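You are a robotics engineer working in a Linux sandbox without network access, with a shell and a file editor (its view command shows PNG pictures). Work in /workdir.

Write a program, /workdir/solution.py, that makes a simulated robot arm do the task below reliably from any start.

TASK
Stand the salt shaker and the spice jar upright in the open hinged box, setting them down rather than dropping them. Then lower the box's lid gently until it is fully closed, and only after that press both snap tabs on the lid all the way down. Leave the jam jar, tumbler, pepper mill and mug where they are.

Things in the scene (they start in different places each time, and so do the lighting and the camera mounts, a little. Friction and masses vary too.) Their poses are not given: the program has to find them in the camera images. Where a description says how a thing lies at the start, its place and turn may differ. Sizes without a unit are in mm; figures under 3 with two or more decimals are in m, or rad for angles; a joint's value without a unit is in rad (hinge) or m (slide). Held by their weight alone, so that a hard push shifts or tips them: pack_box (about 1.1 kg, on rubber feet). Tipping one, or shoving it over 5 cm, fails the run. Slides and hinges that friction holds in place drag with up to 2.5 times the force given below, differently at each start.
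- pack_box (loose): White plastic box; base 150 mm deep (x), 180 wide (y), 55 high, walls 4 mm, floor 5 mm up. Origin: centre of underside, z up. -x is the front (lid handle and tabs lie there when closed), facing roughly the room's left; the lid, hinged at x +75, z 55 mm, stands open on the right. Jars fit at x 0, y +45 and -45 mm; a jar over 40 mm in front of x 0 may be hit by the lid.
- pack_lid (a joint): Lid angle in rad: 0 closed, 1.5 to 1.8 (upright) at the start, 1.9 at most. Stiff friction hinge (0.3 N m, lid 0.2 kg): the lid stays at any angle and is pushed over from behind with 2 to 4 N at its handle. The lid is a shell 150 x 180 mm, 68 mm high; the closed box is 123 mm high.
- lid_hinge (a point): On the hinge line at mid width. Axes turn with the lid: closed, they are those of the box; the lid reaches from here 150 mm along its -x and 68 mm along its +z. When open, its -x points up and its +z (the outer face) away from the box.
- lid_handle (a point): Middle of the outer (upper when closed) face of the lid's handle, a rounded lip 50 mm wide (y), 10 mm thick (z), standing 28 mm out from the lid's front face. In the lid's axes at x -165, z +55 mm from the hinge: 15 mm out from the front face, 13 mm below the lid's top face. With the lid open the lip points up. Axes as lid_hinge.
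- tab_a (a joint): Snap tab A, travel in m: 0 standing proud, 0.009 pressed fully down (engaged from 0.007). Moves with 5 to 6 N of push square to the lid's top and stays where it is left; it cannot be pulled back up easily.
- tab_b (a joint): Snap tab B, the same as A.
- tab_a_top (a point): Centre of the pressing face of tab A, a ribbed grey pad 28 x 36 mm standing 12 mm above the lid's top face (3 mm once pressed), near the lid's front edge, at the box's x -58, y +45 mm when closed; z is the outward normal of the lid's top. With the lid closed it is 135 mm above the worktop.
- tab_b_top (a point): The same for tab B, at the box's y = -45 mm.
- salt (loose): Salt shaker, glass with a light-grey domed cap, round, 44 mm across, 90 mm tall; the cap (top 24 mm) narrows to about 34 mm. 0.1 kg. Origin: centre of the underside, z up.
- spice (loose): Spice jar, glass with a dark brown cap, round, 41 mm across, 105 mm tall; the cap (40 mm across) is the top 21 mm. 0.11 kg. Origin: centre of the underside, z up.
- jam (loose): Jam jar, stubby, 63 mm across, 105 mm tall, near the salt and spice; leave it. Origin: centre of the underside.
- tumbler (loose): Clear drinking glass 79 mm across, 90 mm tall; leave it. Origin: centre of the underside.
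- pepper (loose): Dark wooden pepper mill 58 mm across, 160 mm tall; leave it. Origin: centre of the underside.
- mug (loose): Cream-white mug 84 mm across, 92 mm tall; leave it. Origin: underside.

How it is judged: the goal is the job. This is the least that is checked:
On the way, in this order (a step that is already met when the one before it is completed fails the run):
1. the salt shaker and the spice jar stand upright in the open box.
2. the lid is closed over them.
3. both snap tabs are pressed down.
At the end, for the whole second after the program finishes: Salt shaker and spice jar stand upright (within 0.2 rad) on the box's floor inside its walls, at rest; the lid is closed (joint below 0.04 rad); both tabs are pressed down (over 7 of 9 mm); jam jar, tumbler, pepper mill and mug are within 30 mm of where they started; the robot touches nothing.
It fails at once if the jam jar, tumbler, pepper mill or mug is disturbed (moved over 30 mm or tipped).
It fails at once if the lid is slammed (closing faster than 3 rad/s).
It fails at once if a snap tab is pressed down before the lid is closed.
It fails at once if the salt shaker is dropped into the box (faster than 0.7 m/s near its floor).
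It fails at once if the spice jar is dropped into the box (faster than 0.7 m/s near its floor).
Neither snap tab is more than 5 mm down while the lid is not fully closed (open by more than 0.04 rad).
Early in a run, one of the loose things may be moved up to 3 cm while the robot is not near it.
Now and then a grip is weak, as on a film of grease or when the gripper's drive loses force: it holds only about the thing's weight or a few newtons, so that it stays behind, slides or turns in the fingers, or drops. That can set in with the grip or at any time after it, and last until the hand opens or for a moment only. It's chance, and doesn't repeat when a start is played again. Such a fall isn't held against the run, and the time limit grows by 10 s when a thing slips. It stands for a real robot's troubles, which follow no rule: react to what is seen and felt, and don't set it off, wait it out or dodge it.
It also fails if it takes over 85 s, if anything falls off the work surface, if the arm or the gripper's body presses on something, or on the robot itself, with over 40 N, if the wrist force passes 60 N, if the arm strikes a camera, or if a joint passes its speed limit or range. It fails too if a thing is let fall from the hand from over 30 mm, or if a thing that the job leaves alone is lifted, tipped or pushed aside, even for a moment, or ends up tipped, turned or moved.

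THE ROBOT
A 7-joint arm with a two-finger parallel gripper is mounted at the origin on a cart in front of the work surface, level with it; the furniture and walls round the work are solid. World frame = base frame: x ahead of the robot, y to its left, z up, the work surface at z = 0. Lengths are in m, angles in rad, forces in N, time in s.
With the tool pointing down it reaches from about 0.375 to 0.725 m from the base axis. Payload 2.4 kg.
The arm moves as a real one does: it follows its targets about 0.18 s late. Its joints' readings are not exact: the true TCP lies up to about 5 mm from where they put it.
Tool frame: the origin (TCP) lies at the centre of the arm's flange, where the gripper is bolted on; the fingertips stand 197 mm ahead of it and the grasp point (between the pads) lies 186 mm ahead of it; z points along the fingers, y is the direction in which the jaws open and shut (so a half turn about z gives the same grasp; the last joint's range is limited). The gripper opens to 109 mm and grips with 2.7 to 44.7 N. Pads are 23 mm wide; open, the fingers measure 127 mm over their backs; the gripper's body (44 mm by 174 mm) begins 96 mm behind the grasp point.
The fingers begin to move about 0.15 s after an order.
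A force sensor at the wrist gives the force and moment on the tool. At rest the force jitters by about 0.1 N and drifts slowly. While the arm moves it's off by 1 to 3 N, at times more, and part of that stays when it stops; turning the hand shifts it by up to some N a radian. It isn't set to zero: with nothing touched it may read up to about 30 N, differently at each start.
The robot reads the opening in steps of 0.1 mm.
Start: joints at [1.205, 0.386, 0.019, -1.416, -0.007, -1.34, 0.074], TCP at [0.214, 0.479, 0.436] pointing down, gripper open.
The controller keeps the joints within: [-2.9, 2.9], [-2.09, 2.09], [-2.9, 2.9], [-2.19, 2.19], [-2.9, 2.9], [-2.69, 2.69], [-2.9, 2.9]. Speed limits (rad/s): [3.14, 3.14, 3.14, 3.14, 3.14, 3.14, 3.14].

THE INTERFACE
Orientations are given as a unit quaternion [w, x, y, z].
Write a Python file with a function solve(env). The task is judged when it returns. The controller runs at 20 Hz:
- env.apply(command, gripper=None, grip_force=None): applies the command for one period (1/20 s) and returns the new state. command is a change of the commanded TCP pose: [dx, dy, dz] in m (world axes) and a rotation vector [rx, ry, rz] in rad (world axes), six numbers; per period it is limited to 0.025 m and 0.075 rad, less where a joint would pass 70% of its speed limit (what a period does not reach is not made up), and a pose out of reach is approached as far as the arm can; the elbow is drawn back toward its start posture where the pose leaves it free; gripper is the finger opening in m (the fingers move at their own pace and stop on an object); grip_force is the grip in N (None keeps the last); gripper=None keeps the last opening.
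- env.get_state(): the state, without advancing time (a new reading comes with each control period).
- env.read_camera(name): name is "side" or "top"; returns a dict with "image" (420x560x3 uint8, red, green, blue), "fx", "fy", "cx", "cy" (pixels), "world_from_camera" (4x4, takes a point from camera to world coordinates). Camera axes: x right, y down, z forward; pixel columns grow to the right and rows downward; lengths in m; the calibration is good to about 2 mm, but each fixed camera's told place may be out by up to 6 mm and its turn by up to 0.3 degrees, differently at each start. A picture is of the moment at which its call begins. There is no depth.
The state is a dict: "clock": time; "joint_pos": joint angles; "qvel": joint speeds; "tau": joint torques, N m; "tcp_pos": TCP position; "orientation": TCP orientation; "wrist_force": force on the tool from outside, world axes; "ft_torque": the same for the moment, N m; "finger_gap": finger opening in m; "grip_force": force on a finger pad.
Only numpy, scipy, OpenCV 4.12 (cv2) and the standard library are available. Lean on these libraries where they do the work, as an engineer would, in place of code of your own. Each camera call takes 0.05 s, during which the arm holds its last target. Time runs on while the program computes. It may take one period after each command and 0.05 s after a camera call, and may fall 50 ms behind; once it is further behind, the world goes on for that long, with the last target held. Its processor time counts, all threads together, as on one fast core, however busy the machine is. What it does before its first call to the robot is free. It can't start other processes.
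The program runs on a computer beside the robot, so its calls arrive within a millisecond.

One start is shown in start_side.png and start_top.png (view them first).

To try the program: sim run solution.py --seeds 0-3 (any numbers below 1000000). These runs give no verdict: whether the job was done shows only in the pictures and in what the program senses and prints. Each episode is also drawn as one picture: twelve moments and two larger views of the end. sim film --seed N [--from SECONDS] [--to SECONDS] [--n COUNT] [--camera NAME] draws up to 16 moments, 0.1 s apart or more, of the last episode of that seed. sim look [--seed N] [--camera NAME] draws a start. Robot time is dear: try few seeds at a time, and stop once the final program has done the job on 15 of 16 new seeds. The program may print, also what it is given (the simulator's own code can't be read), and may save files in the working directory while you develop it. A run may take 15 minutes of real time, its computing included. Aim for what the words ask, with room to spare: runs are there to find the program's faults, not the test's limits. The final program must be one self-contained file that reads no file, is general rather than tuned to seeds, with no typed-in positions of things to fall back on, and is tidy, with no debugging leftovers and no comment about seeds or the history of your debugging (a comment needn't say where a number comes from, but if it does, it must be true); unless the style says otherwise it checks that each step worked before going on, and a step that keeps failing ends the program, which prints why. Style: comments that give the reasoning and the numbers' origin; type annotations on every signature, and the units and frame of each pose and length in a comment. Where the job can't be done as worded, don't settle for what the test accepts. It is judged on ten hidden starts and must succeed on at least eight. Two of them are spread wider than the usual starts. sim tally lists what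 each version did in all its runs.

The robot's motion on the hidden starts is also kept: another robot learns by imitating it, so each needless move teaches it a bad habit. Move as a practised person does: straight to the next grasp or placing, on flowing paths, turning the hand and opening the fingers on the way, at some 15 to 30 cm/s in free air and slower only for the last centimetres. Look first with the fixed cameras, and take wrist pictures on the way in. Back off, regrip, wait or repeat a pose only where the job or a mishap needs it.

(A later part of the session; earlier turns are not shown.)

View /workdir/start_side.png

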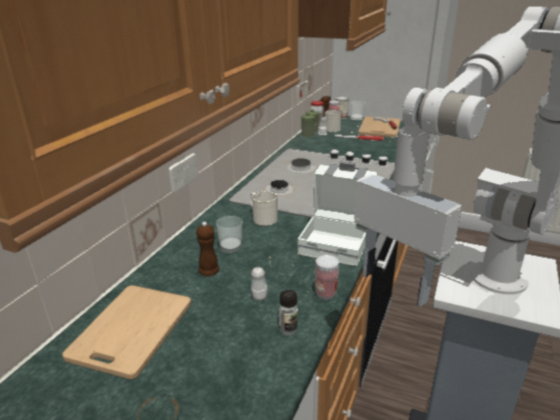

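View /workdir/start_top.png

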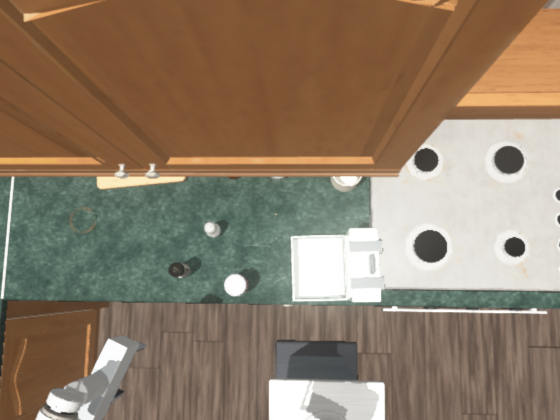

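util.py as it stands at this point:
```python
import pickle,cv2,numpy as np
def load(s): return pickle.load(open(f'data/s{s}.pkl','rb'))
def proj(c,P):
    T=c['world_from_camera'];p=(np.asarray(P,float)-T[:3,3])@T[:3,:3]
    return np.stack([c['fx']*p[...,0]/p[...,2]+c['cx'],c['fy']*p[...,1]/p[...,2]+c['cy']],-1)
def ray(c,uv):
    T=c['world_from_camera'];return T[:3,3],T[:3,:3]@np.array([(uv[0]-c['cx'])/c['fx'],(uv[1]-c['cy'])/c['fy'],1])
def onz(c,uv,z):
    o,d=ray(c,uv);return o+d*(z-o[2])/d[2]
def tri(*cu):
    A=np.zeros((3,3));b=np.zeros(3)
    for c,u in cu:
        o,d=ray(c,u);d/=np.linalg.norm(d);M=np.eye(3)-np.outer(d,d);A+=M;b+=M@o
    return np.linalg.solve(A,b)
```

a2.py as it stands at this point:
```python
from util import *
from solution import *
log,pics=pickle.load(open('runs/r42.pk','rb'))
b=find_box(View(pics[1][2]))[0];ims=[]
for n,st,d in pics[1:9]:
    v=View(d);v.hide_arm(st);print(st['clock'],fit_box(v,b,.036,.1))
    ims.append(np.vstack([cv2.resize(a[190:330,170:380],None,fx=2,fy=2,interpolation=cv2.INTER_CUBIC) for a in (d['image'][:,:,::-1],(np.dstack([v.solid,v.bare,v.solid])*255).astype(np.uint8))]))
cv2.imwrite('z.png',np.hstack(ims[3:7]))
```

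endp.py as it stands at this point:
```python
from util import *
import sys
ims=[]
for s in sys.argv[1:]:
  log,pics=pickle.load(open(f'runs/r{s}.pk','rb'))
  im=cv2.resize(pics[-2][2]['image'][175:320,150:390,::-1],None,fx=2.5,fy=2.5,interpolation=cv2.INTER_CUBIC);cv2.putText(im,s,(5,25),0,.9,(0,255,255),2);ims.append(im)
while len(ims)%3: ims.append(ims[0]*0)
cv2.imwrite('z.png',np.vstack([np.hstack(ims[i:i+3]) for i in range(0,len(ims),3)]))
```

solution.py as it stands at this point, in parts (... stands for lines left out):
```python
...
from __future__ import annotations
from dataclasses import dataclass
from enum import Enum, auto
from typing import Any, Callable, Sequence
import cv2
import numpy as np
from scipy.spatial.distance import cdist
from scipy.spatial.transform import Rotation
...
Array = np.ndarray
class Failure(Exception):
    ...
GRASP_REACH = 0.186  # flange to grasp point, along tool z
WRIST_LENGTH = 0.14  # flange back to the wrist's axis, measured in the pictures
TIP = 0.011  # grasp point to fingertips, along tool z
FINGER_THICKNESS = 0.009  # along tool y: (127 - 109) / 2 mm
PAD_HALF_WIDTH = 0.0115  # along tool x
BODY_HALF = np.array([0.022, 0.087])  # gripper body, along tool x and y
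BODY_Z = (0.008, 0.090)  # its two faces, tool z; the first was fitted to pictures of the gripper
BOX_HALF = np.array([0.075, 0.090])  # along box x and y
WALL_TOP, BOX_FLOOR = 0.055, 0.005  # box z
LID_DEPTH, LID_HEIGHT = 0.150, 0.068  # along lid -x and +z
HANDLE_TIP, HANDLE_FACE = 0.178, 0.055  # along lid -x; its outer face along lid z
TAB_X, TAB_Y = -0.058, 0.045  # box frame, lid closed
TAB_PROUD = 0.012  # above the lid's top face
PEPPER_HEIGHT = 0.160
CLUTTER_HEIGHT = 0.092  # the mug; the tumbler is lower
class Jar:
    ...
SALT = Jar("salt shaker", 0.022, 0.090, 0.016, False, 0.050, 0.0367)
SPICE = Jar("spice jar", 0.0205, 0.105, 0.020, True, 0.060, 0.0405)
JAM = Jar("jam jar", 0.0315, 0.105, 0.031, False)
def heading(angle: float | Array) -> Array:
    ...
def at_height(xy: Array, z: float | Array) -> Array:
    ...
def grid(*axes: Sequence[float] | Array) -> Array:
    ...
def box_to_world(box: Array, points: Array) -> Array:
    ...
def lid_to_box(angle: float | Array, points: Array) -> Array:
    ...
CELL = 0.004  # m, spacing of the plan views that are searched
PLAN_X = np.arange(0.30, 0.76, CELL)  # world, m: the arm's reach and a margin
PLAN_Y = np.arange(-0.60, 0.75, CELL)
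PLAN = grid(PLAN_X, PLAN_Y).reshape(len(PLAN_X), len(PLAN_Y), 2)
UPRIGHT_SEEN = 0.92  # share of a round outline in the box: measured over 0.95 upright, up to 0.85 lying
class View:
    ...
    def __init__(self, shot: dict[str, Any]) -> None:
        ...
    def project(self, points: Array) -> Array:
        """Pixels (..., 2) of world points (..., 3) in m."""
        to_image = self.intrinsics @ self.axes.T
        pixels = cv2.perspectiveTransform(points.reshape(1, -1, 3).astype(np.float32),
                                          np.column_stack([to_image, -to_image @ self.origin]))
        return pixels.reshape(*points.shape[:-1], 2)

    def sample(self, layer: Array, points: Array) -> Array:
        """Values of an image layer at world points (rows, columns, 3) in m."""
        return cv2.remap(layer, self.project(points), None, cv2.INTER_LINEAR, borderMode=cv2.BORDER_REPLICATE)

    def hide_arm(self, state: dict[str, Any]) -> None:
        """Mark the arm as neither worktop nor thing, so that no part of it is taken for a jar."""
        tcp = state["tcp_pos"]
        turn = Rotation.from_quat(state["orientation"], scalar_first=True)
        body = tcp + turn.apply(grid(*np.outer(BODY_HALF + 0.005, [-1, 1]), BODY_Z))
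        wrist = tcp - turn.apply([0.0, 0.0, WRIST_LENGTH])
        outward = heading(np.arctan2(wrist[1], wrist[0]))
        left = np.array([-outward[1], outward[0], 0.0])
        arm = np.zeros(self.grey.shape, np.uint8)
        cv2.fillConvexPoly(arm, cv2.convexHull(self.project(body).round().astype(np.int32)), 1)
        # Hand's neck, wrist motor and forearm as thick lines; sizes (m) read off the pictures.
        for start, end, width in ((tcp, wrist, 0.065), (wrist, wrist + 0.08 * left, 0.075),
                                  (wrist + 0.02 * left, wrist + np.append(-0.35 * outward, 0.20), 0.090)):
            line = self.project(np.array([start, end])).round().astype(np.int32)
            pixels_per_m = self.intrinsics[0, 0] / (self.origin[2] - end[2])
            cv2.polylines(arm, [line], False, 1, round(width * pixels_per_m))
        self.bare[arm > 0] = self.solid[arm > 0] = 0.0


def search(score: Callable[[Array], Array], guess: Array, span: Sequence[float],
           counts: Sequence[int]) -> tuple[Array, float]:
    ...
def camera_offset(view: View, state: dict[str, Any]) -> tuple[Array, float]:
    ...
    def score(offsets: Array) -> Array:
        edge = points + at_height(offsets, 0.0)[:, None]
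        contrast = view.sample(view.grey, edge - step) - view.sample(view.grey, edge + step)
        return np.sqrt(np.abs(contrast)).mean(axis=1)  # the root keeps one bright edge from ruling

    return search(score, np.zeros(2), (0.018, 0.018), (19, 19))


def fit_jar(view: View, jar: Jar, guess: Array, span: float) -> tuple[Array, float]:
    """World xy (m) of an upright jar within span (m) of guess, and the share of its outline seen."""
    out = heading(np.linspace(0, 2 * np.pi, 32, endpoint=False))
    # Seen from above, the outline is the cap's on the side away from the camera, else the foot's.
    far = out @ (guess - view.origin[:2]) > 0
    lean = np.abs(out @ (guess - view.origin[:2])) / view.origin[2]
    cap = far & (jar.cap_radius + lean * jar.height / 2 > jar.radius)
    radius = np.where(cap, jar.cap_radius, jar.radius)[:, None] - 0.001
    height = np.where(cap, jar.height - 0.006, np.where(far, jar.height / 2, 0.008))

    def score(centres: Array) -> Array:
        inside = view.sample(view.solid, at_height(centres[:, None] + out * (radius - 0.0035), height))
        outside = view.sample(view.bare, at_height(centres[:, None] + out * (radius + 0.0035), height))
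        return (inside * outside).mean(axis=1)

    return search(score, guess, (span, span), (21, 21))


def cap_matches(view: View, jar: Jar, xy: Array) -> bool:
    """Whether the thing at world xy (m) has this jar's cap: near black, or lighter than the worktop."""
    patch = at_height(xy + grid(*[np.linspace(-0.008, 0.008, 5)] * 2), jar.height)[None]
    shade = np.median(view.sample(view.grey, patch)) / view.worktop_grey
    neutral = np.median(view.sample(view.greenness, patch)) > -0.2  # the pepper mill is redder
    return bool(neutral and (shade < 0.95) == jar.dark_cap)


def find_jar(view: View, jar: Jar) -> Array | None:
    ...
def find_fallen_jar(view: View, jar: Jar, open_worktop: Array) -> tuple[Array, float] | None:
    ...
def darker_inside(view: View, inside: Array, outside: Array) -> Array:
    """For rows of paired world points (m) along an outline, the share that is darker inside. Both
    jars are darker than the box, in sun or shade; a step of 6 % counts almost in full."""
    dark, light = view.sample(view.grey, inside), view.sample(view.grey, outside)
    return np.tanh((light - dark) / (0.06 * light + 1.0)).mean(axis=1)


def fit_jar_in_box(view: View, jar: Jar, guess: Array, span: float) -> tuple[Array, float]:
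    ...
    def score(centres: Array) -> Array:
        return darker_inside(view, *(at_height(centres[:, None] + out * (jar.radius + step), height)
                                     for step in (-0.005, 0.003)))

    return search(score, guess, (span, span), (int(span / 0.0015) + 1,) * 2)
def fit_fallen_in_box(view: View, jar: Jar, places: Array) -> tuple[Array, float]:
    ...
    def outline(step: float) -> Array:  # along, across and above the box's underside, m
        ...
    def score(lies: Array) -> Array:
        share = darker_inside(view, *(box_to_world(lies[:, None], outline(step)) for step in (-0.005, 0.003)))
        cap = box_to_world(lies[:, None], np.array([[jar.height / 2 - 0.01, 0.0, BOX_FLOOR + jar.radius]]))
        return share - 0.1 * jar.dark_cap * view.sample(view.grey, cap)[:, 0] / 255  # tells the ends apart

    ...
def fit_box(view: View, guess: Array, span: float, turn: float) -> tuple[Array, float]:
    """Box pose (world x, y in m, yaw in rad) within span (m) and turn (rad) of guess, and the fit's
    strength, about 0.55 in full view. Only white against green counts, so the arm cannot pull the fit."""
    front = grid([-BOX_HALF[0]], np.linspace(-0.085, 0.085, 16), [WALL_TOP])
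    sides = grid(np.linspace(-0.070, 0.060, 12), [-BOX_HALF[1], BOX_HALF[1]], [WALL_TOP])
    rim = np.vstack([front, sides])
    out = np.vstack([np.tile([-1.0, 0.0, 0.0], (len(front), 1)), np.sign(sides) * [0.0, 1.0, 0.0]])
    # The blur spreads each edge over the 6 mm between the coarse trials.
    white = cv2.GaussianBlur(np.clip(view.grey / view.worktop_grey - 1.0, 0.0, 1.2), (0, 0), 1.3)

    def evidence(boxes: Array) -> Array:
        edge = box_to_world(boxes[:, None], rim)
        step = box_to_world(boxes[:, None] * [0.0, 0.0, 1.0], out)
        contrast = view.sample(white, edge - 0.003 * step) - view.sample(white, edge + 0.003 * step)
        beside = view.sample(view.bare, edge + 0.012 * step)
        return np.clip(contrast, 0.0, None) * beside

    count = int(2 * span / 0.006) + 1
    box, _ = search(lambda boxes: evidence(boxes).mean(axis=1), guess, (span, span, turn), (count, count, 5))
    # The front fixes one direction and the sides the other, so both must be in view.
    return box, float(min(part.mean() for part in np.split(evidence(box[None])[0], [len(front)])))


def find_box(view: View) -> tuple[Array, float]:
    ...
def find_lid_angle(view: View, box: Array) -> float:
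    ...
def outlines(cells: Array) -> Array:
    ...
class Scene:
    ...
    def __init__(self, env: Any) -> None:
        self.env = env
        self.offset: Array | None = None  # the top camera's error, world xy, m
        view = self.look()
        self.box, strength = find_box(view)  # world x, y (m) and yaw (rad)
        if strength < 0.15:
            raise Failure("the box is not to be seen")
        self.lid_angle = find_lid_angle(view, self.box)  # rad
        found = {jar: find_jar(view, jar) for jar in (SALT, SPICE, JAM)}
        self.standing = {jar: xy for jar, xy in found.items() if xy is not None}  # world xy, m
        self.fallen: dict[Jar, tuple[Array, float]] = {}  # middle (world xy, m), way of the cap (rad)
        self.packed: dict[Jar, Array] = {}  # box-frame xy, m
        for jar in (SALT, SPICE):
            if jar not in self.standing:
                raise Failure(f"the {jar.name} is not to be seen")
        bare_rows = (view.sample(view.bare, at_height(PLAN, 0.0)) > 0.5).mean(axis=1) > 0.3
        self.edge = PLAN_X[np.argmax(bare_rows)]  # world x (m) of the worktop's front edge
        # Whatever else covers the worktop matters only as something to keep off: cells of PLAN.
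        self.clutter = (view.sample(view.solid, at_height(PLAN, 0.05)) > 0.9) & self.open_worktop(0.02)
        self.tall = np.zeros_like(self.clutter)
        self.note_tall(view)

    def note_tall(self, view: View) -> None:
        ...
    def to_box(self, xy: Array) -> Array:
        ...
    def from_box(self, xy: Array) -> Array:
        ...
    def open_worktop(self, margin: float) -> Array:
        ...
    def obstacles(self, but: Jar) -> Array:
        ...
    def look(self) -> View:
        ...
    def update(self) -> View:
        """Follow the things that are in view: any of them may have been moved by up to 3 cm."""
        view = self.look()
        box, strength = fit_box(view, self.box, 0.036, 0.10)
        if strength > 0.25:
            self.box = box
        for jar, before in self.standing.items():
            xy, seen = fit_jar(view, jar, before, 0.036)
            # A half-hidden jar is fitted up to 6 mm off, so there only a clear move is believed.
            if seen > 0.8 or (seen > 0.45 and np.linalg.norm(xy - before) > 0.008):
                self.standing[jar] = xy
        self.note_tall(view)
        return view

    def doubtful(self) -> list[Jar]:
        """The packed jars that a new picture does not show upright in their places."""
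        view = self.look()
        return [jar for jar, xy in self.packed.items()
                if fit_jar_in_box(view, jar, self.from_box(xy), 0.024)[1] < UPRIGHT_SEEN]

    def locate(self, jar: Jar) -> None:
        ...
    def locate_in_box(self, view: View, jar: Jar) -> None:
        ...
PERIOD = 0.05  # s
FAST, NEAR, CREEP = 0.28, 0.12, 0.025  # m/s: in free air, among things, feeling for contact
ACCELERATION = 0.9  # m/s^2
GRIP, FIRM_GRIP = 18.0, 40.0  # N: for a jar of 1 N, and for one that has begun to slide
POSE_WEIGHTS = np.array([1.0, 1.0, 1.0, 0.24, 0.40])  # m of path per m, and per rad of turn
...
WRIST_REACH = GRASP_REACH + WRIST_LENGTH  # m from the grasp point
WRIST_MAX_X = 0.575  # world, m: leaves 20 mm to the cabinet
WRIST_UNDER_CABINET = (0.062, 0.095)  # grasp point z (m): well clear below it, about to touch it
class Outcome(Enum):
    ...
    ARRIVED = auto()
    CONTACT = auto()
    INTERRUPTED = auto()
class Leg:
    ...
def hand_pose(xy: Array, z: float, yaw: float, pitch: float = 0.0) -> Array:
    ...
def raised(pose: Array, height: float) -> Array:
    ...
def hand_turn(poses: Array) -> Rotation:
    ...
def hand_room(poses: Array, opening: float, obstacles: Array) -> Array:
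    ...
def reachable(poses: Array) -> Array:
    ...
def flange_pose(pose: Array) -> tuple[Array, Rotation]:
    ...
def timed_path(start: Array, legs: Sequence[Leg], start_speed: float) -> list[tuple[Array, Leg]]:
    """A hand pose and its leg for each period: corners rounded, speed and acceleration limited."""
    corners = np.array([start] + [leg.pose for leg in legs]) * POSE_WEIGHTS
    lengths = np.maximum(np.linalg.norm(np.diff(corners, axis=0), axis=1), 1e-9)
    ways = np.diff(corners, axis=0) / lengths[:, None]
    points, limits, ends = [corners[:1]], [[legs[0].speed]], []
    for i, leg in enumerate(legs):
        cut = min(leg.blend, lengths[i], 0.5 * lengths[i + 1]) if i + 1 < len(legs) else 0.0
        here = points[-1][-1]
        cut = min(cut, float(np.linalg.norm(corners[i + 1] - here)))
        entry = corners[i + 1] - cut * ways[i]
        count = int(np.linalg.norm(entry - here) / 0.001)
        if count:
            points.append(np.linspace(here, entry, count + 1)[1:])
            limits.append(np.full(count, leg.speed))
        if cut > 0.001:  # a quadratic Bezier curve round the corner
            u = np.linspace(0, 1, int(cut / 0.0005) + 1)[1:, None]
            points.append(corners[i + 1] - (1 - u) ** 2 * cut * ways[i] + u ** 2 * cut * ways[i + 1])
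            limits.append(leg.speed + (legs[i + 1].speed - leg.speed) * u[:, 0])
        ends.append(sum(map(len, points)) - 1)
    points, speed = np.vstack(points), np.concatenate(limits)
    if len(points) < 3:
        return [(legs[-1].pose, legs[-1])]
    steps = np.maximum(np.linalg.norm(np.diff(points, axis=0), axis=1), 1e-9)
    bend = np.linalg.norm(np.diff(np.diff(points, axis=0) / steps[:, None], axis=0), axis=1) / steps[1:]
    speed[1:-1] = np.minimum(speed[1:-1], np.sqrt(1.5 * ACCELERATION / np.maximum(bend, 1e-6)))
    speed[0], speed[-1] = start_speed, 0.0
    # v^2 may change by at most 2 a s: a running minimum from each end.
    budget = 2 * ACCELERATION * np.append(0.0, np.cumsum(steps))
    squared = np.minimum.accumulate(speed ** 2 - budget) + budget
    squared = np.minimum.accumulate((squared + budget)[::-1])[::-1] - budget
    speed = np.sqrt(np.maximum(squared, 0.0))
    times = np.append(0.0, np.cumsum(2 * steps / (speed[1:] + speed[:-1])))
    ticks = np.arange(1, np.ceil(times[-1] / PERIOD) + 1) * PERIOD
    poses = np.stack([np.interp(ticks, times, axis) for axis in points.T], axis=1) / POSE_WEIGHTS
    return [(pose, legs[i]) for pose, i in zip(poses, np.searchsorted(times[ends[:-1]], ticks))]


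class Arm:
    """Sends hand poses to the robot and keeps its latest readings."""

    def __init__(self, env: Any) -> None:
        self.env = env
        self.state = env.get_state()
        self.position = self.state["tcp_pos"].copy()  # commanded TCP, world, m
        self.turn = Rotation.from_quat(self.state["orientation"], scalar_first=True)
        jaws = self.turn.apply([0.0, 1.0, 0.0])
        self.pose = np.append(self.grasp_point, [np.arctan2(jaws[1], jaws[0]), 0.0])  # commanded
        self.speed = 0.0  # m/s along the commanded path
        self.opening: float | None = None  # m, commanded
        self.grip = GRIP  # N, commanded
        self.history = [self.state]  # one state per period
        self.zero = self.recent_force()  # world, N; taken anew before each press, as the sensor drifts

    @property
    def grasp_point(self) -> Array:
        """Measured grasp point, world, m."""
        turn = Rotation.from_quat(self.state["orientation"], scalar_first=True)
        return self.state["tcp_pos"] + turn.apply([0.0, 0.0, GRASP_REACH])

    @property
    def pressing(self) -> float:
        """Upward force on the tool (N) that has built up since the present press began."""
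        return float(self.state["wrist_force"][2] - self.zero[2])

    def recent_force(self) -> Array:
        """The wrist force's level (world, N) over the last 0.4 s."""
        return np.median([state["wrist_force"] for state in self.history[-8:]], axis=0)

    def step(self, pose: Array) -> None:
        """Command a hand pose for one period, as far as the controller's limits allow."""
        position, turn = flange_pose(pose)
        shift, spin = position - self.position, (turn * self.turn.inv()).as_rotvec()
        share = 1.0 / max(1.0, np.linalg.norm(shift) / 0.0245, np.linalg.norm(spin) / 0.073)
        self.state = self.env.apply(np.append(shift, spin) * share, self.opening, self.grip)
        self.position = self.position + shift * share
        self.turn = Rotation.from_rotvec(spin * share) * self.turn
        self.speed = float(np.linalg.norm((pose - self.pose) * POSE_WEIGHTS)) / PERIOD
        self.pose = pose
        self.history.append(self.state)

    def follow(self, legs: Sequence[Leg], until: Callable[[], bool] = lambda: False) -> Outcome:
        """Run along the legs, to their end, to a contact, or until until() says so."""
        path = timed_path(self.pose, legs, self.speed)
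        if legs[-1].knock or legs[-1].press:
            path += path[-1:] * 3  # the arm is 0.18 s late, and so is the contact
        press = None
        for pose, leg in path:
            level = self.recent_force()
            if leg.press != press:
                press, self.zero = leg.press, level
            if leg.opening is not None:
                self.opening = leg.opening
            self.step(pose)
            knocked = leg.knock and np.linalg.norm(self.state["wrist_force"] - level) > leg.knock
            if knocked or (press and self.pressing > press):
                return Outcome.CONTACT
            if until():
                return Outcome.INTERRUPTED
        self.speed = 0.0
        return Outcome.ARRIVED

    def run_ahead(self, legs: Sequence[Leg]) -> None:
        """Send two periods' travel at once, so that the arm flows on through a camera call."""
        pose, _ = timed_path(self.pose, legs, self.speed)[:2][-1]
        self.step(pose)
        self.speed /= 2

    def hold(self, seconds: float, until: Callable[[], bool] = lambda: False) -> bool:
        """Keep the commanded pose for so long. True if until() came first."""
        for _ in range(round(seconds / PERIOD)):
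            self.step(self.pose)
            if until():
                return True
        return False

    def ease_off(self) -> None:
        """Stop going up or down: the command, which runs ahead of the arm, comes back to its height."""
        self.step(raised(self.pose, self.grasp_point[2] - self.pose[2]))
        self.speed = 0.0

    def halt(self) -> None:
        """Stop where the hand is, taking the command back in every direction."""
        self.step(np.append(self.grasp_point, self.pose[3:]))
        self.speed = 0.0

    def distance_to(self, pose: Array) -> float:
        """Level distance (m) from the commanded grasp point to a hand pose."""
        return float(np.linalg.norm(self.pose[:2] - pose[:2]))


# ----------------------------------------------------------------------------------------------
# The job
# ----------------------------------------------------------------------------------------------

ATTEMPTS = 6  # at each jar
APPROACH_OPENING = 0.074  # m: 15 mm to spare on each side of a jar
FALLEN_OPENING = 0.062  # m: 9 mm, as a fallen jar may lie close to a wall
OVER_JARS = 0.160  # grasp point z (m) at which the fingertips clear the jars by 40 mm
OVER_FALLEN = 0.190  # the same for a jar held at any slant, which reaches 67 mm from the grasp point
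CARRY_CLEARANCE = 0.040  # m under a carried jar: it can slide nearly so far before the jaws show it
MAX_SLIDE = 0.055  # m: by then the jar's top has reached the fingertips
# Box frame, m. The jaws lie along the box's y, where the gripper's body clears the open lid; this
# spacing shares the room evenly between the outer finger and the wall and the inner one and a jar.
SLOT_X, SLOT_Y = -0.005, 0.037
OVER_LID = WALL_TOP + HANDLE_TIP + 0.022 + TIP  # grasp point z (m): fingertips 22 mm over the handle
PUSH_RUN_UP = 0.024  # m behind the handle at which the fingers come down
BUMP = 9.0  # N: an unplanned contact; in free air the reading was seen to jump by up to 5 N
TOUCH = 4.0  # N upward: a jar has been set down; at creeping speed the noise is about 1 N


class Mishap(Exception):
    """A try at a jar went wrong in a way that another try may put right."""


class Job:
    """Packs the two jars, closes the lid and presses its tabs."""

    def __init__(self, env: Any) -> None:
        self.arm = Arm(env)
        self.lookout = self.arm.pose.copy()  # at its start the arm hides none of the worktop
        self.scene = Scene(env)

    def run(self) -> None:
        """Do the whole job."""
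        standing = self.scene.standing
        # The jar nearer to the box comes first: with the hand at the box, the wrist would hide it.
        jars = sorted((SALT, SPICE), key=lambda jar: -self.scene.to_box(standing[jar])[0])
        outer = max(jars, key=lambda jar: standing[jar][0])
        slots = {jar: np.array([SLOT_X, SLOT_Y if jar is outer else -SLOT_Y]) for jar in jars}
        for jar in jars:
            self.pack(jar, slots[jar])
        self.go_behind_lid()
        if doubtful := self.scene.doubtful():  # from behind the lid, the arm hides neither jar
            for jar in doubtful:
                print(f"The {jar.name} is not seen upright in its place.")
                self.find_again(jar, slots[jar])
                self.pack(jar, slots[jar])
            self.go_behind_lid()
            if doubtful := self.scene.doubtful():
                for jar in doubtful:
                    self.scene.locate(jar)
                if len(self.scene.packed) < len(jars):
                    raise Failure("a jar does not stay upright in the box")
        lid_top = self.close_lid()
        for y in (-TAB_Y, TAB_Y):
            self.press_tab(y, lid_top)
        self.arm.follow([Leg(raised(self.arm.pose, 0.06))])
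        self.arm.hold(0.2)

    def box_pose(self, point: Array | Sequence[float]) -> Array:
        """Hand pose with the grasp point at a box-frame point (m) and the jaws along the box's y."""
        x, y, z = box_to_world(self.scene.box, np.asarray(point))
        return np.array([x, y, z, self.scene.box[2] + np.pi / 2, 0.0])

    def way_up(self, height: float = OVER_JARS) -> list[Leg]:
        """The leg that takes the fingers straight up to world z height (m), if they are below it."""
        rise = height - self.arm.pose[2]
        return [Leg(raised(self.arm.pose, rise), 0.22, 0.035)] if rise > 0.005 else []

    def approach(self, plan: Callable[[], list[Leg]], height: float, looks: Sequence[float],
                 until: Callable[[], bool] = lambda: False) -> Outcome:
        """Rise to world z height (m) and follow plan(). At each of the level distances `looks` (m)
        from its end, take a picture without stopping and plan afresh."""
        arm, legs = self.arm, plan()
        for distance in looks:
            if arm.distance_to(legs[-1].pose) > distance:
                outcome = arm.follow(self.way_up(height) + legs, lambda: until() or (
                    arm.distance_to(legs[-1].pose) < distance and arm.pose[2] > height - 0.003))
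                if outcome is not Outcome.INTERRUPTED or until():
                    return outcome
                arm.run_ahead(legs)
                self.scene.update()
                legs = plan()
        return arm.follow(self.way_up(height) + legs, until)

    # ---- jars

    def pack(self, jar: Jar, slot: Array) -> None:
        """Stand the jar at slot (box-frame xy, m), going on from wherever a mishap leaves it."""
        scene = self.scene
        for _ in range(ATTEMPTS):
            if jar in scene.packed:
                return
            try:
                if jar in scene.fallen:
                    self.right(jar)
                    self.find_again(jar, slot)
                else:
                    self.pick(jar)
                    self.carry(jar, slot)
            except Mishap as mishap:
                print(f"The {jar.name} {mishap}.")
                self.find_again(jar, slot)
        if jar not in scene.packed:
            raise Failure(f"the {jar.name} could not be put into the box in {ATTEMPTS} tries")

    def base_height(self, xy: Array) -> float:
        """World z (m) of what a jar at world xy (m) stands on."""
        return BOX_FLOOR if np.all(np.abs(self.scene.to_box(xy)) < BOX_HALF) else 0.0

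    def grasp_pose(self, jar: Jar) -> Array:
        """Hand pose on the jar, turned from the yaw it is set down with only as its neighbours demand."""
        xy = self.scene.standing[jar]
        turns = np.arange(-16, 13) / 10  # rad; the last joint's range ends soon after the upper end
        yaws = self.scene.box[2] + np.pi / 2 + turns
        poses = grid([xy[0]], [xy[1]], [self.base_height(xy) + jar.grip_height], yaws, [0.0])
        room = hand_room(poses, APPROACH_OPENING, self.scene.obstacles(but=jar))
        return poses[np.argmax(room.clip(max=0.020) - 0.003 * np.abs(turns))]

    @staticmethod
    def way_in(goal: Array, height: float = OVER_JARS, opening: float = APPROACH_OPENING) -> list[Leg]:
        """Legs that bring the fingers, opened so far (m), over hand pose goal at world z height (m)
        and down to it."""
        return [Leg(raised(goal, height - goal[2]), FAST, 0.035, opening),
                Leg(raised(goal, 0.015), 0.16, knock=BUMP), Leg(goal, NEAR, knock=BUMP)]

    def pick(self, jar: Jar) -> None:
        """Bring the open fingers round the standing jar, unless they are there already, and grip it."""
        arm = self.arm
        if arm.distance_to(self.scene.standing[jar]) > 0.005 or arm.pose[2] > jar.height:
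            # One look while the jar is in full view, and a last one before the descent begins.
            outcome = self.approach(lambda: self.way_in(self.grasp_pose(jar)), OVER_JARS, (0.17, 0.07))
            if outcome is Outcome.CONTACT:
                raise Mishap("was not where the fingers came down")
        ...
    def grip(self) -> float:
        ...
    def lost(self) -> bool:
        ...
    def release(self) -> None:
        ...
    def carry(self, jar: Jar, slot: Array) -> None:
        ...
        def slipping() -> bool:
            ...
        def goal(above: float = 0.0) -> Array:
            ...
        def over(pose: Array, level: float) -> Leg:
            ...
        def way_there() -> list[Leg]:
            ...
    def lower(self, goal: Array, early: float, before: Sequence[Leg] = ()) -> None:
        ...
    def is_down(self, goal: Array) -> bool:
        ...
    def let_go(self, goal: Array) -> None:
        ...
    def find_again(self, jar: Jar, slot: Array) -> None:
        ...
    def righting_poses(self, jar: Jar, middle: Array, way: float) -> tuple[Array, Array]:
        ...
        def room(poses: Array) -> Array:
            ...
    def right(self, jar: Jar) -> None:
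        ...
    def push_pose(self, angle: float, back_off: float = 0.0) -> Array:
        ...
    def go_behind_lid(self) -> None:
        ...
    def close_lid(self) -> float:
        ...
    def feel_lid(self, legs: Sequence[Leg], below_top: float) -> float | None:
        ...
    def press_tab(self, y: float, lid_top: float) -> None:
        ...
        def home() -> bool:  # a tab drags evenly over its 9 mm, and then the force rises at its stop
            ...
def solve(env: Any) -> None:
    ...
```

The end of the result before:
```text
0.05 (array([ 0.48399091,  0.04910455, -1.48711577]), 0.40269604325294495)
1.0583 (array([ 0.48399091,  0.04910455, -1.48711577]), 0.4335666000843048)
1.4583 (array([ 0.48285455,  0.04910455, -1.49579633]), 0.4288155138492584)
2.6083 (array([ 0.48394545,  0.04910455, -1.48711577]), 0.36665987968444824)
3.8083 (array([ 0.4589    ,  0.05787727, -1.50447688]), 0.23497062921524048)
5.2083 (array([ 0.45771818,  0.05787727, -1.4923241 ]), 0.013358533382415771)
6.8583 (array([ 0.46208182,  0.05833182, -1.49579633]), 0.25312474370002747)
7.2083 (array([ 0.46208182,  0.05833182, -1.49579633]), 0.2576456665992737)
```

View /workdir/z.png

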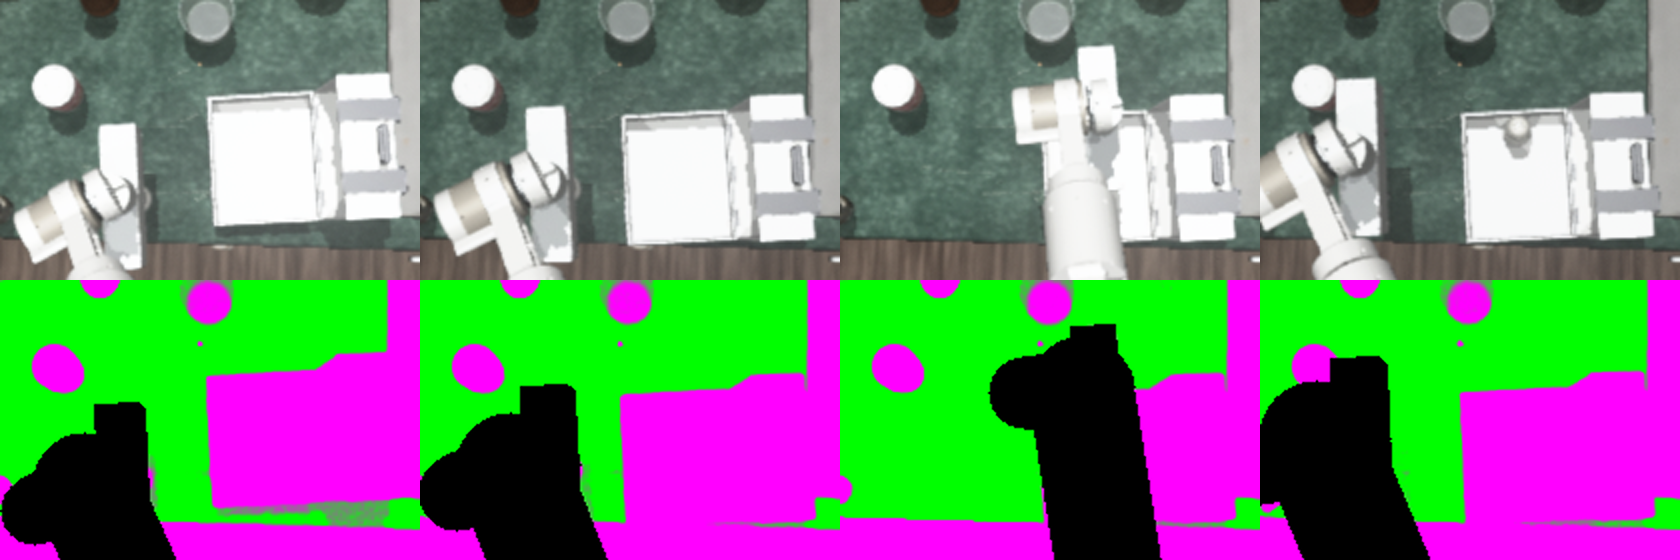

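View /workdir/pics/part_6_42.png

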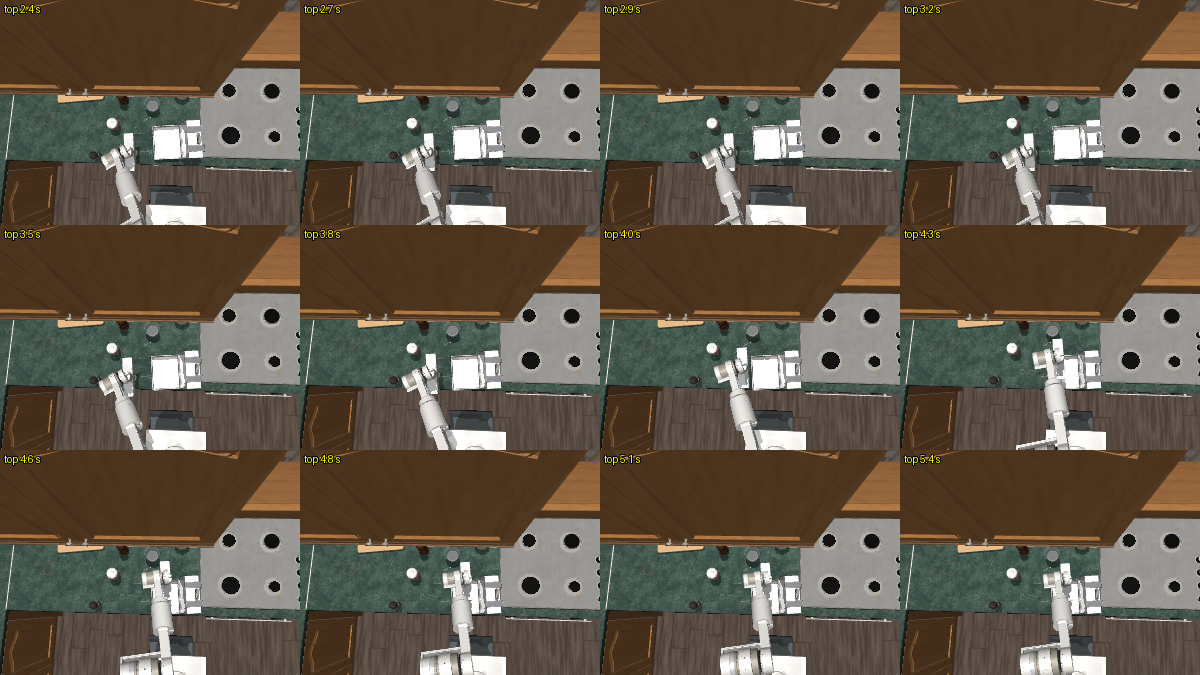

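```bash
cd /workdir; cp solution.py old/v3.py; python3 - <<'E'
def rep(s,a,b):
    assert s.count(a)==1,(s.count(a),a); return s.replace(a,b)
def cut(s,a,b,new=''):
    i=s.index(a); j=s.index(b,i) if b else len(s); return s[:i]+new+s[j:]
s=open('solution.py').read()
s=cut(s,"def fit_jar(","def cap_matches",'''def jar_outline_score(view: View, jar: Jar, guess: Array) -> Callable[[Array], Array]:
    """For rows of world xy (m) near guess, the share of an upright jar's outline there that has
    worktop outside and something else inside. Hidden parts count for nothing, wherever it is put."""
    ways = heading(np.linspace(0, 2 * np.pi, 32, endpoint=False))
    rings = ((jar.radius, 0.004), (jar.radius, 0.4 * jar.height), (jar.cap_radius, jar.height - 0.006))
    surface = view.project(np.vstack([at_height(guess + (r - 0.001) * ways, z) for r, z in rings]))
    hull = cv2.convexHull(surface)[:, 0]
    hull = np.vstack([hull, hull[:1]]) - view.project(at_height(guess, jar.height / 2))
    run = np.append(0.0, np.cumsum(np.linalg.norm(np.diff(hull, axis=0), axis=1)))
    edge = np.stack([np.interp(np.arange(40) / 40 * run[-1], run, axis) for axis in hull.T], axis=1)
    normal = (np.roll(edge, -1, axis=0) - np.roll(edge, 1, axis=0))[:, ::-1] * [1, -1]
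    step = 1.3 * normal / np.linalg.norm(normal, axis=1, keepdims=True)  # pixels, outward

    def score(centres: Array) -> Array:
        pixels = view.project(at_height(centres, jar.height / 2))[:, None] + edge
        return (view.read(view.solid, pixels - step) * view.read(view.bare, pixels + step)).mean(axis=1)

    return score


def fit_jar(view: View, jar: Jar, guess: Array, span: float) -> tuple[Array, float]:
    """World xy (m) of an upright jar within span (m) of guess, and the share of its outline seen."""
    return search(jar_outline_score(view, jar, guess), guess, (span, span), (21, 21))


''')
s=cut(s,"    def sample(","    def hide_arm",'''    @staticmethod
    def read(layer: Array, pixels: Array) -> Array:
        """Values of an image layer at pixels (rows, columns, 2)."""
        return cv2.remap(layer, pixels.astype(np.float32), None, cv2.INTER_LINEAR, borderMode=cv2.BORDER_REPLICATE)

    def sample(self, layer: Array, points: Array) -> Array:
        """Values of an image layer at world points (rows, columns, 3) in m."""
        return self.read(layer, self.project(points))

''')
s=rep(s,'''    return np.tanh((light - dark) / (0.06 * light + 1.0)).mean(axis=1)''','''    return np.tanh((light - dark) / (0.06 * light + 1.0)).clip(min=0.0).mean(axis=1)''')
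s=rep(s,"for step in (-0.005, 0.003)))\n\n    return search(score, guess","for step in (-0.004, 0.004)))\n\n    return search(score, guess")
s=rep(s,'''        beside = view.sample(view.bare, edge + 0.012 * step)
        return np.clip(contrast, 0.0, None) * beside''','''        return np.clip(contrast, 0.0, None) * view.sample(dark, edge + 0.012 * step)''')
s=rep(s,'''
    def evidence(boxes''','''    dark = np.clip(1.3 - 2.0 * white, 0.0, 1.0) * (view.bare + view.solid)  # worktop or floor, not the arm

    def evidence(boxes''')
s=rep(s,"Only white against green counts, so the arm cannot pull the fit.","Parts hidden by the arm count for nothing.")
s=rep(s,'''    # The front fixes one direction and the sides the other, so both must be in view.
    return box, float(min(part.mean() for part in np.split(evidence(box[None])[0], [len(front)])))''','''    # The front fixes one direction and either side the other.
    seen = evidence(box[None])[0]
    return box, float(min(seen[:len(front)].mean(), seen[len(front):].reshape(-1, 2).mean(axis=0).max()))''')
s=rep(s,"if strength > 0.25:","if strength > 0.2:")
s=rep(s,'''        view = self.look()
        self.box, strength''','''        view = self.look()
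        side = View(env.read_camera("side"))
        self.box, strength''')
s=rep(s,"        bare_rows =",'''        # The side camera's error (world xy, m) is the one shift that puts all jars where they are.
        scores = [(jar_outline_score(side, jar, xy), xy) for jar, xy in self.standing.items()]
        self.side_offset, _ = search(lambda shifts: sum(score(xy + shifts) for score, xy in scores),
                                     np.zeros(2), (0.036, 0.036), (25, 25))
        bare_rows =''')
s=rep(s,"    def doubtful(",'''    def check_from_side(self, jar: Jar) -> None:
        """Follow a standing jar that the hand hides from above. The side view is the coarser one, so
        only a clear move is believed."""
        view = View(self.env.read_camera("side"))
        expected = self.standing[jar] + self.side_offset
        xy, seen = fit_jar(view, jar, expected, 0.034)
        if seen > max(0.4, fit_jar(view, jar, expected, 0.005)[1] + 0.15):
            self.standing[jar] = xy - self.side_offset

    def doubtful(''')
open('solution.py','w').write(s)
E
cat > a2.py <<'E'
from util import *
from solution import *
import glob,importlib.util,sys
sp=importlib.util.spec_from_file_location('v3','old/v3.py');old=importlib.util.module_from_spec(sp);sys.modules['v3']=old;sp.loader.exec_module(old)
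np.set_printoptions(precision=2,suppress=True,linewidth=200)
class Env:
    def __init__(s,d): s.d=d
    def get_state(s): return s.d['state']
    def read_camera(s,n): return s.d[n]
rng=np.random.default_rng(0);tot=[]
for s in range(24):
    d=load(s);sc=Scene(Env(d));so=old.Scene(Env(d));o=[]
    dif=np.array([sc.standing[a]-so.standing[b] for a,b in((SALT,old.SALT),(SPICE,old.SPICE),(JAM,old.JAM))])
    top=[fit_jar(sc.look(),j,sc.standing[j],.01)[1] for j in (SALT,SPICE,JAM)]
    for j in(SALT,SPICE):
        t=sc.standing[j].copy();x,seen=fit_jar(View(d['side']),j,t+sc.side_offset,.034)
        sc.check_from_side(j);fa=np.linalg.norm(sc.standing[j]-t)
        e=[]
        for a in np.arange(8)*np.pi/4:
            sc.standing[j]=t+rng.uniform(.018,.03)*heading(a);sc.check_from_side(j);e.append(np.linalg.norm(sc.standing[j]-t)*1e3)
        sc.standing[j]=t;tot+=e;o+=[((x-sc.side_offset-t)*1e3).round(),round(seen,2),round(fa*1e3),int((np.array(e)<9).sum())]
    print(s,'dtop %.1f dbox %.1f'%(abs(dif).max()*1e3,abs(sc.box-so.box)[:2].max()*1e3),np.array(top),(sc.side_offset*1e3).round(),*o)
print(np.mean(np.array(tot)<9))
log,pics=pickle.load(open('runs/r42.pk','rb'))
b=find_box(View(pics[1][2]))[0]
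for n,st,d in pics[1:9]:
    v=View(d);v.hide_arm(st);r=fit_box(v,b,.036,.1);print(st['clock'],r[0]*1e3,r[1])
for s,i in((42,-3),(43,-3),(44,-3),(45,-3),(45,-4),(41,-3),(34,-3),(32,-3),(33,-3),(35,-3),(36,-3),(37,7),(42,11)):
    log,pics=pickle.load(open(f'runs/r{s}.pk','rb'));v=View(pics[i][2]);b=find_box(v)[0]
    P=box_to_world(b,grid(np.arange(-0.048, 0.049, 0.004), np.arange(-0.064, 0.065, 0.004),[0]))[:,:2]
    print(s,i,[round(fit_jar_in_box(v,j,box_to_world(b,np.array([-.005,y,0]))[:2],.024)[1],2) for j in(SALT,SPICE) for y in(-.037,.037)],[round(fit_fallen_in_box(v,j,P)[1],2) for j in(SALT,SPICE)])
E
python3 a2.py
```

```text
0 dtop 1.0 dbox 0.0 [0.99 0.98 0.99] [-5. 11.] [-1.  0.] 0.93 0 8 [-1.  5.] 0.83 0 8
1 dtop 1.2 dbox 0.0 [0.98 0.95 0.97] [-1. -2.] [-2.  7.] 0.47 0 8 [ 3. -3.] 0.76 0 8
2 dtop 0.4 dbox 0.0 [0.97 0.99 0.99] [4. 9.] [0. 1.] 0.9 0 8 [-2.  3.] 0.79 0 8
3 dtop 0.4 dbox 0.0 [0.97 0.99 0.99] [ 2. -5.] [-1.  1.] 0.95 0 8 [1. 0.] 0.82 0 8
4 dtop 0.9 dbox 0.0 [0.99 0.98 0.97] [2. 3.] [-1.  3.] 0.68 0 8 [-1.  3.] 0.89 0 8
5 dtop 1.2 dbox 0.0 [0.99 0.99 0.98] [ 1. -3.] [-1.  1.] 0.93 0 8 [-1.  8.] 0.57 0 5
6 dtop 0.7 dbox 0.5 [0.99 0.98 0.98] [-1.  1.] [0. 1.] 0.93 0 8 [ 1. -1.] 0.86 0 8
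7 dtop 0.6 dbox 0.0 [0.99 1.   0.97] [-1.  1.] [-1. -1.] 0.71 0 7 [-1.  3.] 0.77 0 7
8 dtop 1.2 dbox 0.0 [0.97 0.97 0.99] [  1. -12.] [0. 1.] 0.93 0 8 [ 2. -5.] 0.69 0 7
9 dtop 1.0 dbox 0.0 [0.99 0.94 0.98] [ 0. 14.] [0. 4.] 0.88 0 8 [-1.  3.] 0.85 0 8
10 dtop 0.6 dbox 1.2 [0.98 0.96 0.95] [-1. 10.] [-1.  0.] 0.9 0 8 [ 4. -8.] 0.67 0 4
11 dtop 0.5 dbox 0.0 [0.97 0.94 0.98] [13. -7.] [-1.  4.] 0.61 0 8 [ 1. -4.] 0.5 0 7
12 dtop 0.7 dbox 0.0 [0.99 0.97 0.97] [ 3. -3.] [-1.  6.] 0.65 0 8 [1. 4.] 0.89 0 8
13 dtop 0.6 dbox 0.0 [0.99 0.96 0.98] [-4. -3.] [-1.  3.] 0.89 0 8 [0. 3.] 0.89 0 8
14 dtop 0.2 dbox 0.0 [0.98 0.88 0.95] [ 3. -1.] [-1.  4.] 0.78 0 8 [ 1. -1.] 0.7 0 8
15 dtop 0.6 dbox 1.3 [0.98 0.97 0.97] [-4.  2.] [-1.  3.] 0.88 0 8 [-3. 10.] 0.43 0 3
16 dtop 0.8 dbox 0.0 [0.98 0.99 0.99] [ 5. -8.] [ 1. -2.] 0.68 0 8 [0. 2.] 0.75 0 8
17 dtop 0.4 dbox 1.3 [0.99 0.93 0.93] [-1. -8.] [0. 1.] 0.84 0 8 [ 1. 11.] 0.4 0 0
18 dtop 0.7 dbox 0.0 [0.99 0.98 0.99] [1. 2.] [-1.  3.] 0.93 0 8 [ 3. -6.] 0.42 0 5
19 dtop 0.2 dbox 0.0 [0.98 0.97 0.98] [ 7. -3.] [-2.  5.] 0.71 0 8 [-1.  6.] 0.81 0 6
20 dtop 0.6 dbox 0.0 [0.89 0.88 0.97] [ 7. -4.] [-1.  2.] 0.9 0 8 [ 1. -3.] 0.75 0 8
21 dtop 0.6 dbox 0.5 [0.98 0.95 0.97] [-11.   7.] [-1.  0.] 0.88 0 8 [2. 1.] 0.6 0 7
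22 dtop 0.4 dbox 0.0 [0.99 0.95 0.97] [-4.  0.] [1. 0.] 0.93 0 8 [-3.  8.] 0.73 0 6
23 dtop 0.8 dbox 0.0 [0.95 0.97 0.96] [0. 2.] [-1.  2.] 0.91 0 8 [-3. 16.] 0.24 0 0
0.8958333333333334
0.05 [  483.95    49.1  -1487.12] 0.47220638394355774
1.0583 [  483.95    49.1  -1487.12] 0.4947073757648468
1.4583 [  483.95    49.1  -1487.12] 0.5522533655166626
2.6083 [  483.95    49.1  -1487.12] 0.5226613283157349
3.8083 [  456.67    57.88 -1495.8 ] 0.5358025431632996
5.2083 [  456.63    57.88 -1496.14] 0.02721242606639862
6.8583 [  460.49    57.88 -1495.8 ] 0.5415917038917542
7.2083 [  460.49    57.88 -1495.8 ] 0.5448176860809326
42 -3 [1.0, 0.7, 1.0, 0.75] [0.87, 0.64]
43 -3 [0.97, 0.0, 0.97, 0.06] [0.51, 0.58]
44 -3 [0.51, 0.76, 0.52, 0.77] [0.86, 0.65]
45 -3 [0.82, 1.0, 0.84, 1.0] [0.87, 0.84]
45 -4 [0.88, 1.0, 0.89, 1.0] [0.87, 0.86]
41 -3 [1.0, 1.0, 1.0, 1.0] [0.77, 0.73]
34 -3 [1.0, 1.0, 1.0, 1.0] [0.74, 0.7]
32 -3 [0.98, 1.0, 0.98, 1.0] [0.83, 0.76]
33 -3 [1.0, 1.0, 1.0, 1.0] [0.82, 0.78]
35 -3 [1.0, 1.0, 1.0, 1.0] [0.68, 0.66]
36 -3 [1.0, 1.0, 1.0, 1.0] [0.75, 0.65]
37 7 [0.42, 0.43, 0.57, 0.67] [0.73, 0.55]
42 11 [0.86, 0.7, 0.85, 0.75] [0.79, 0.83]
```

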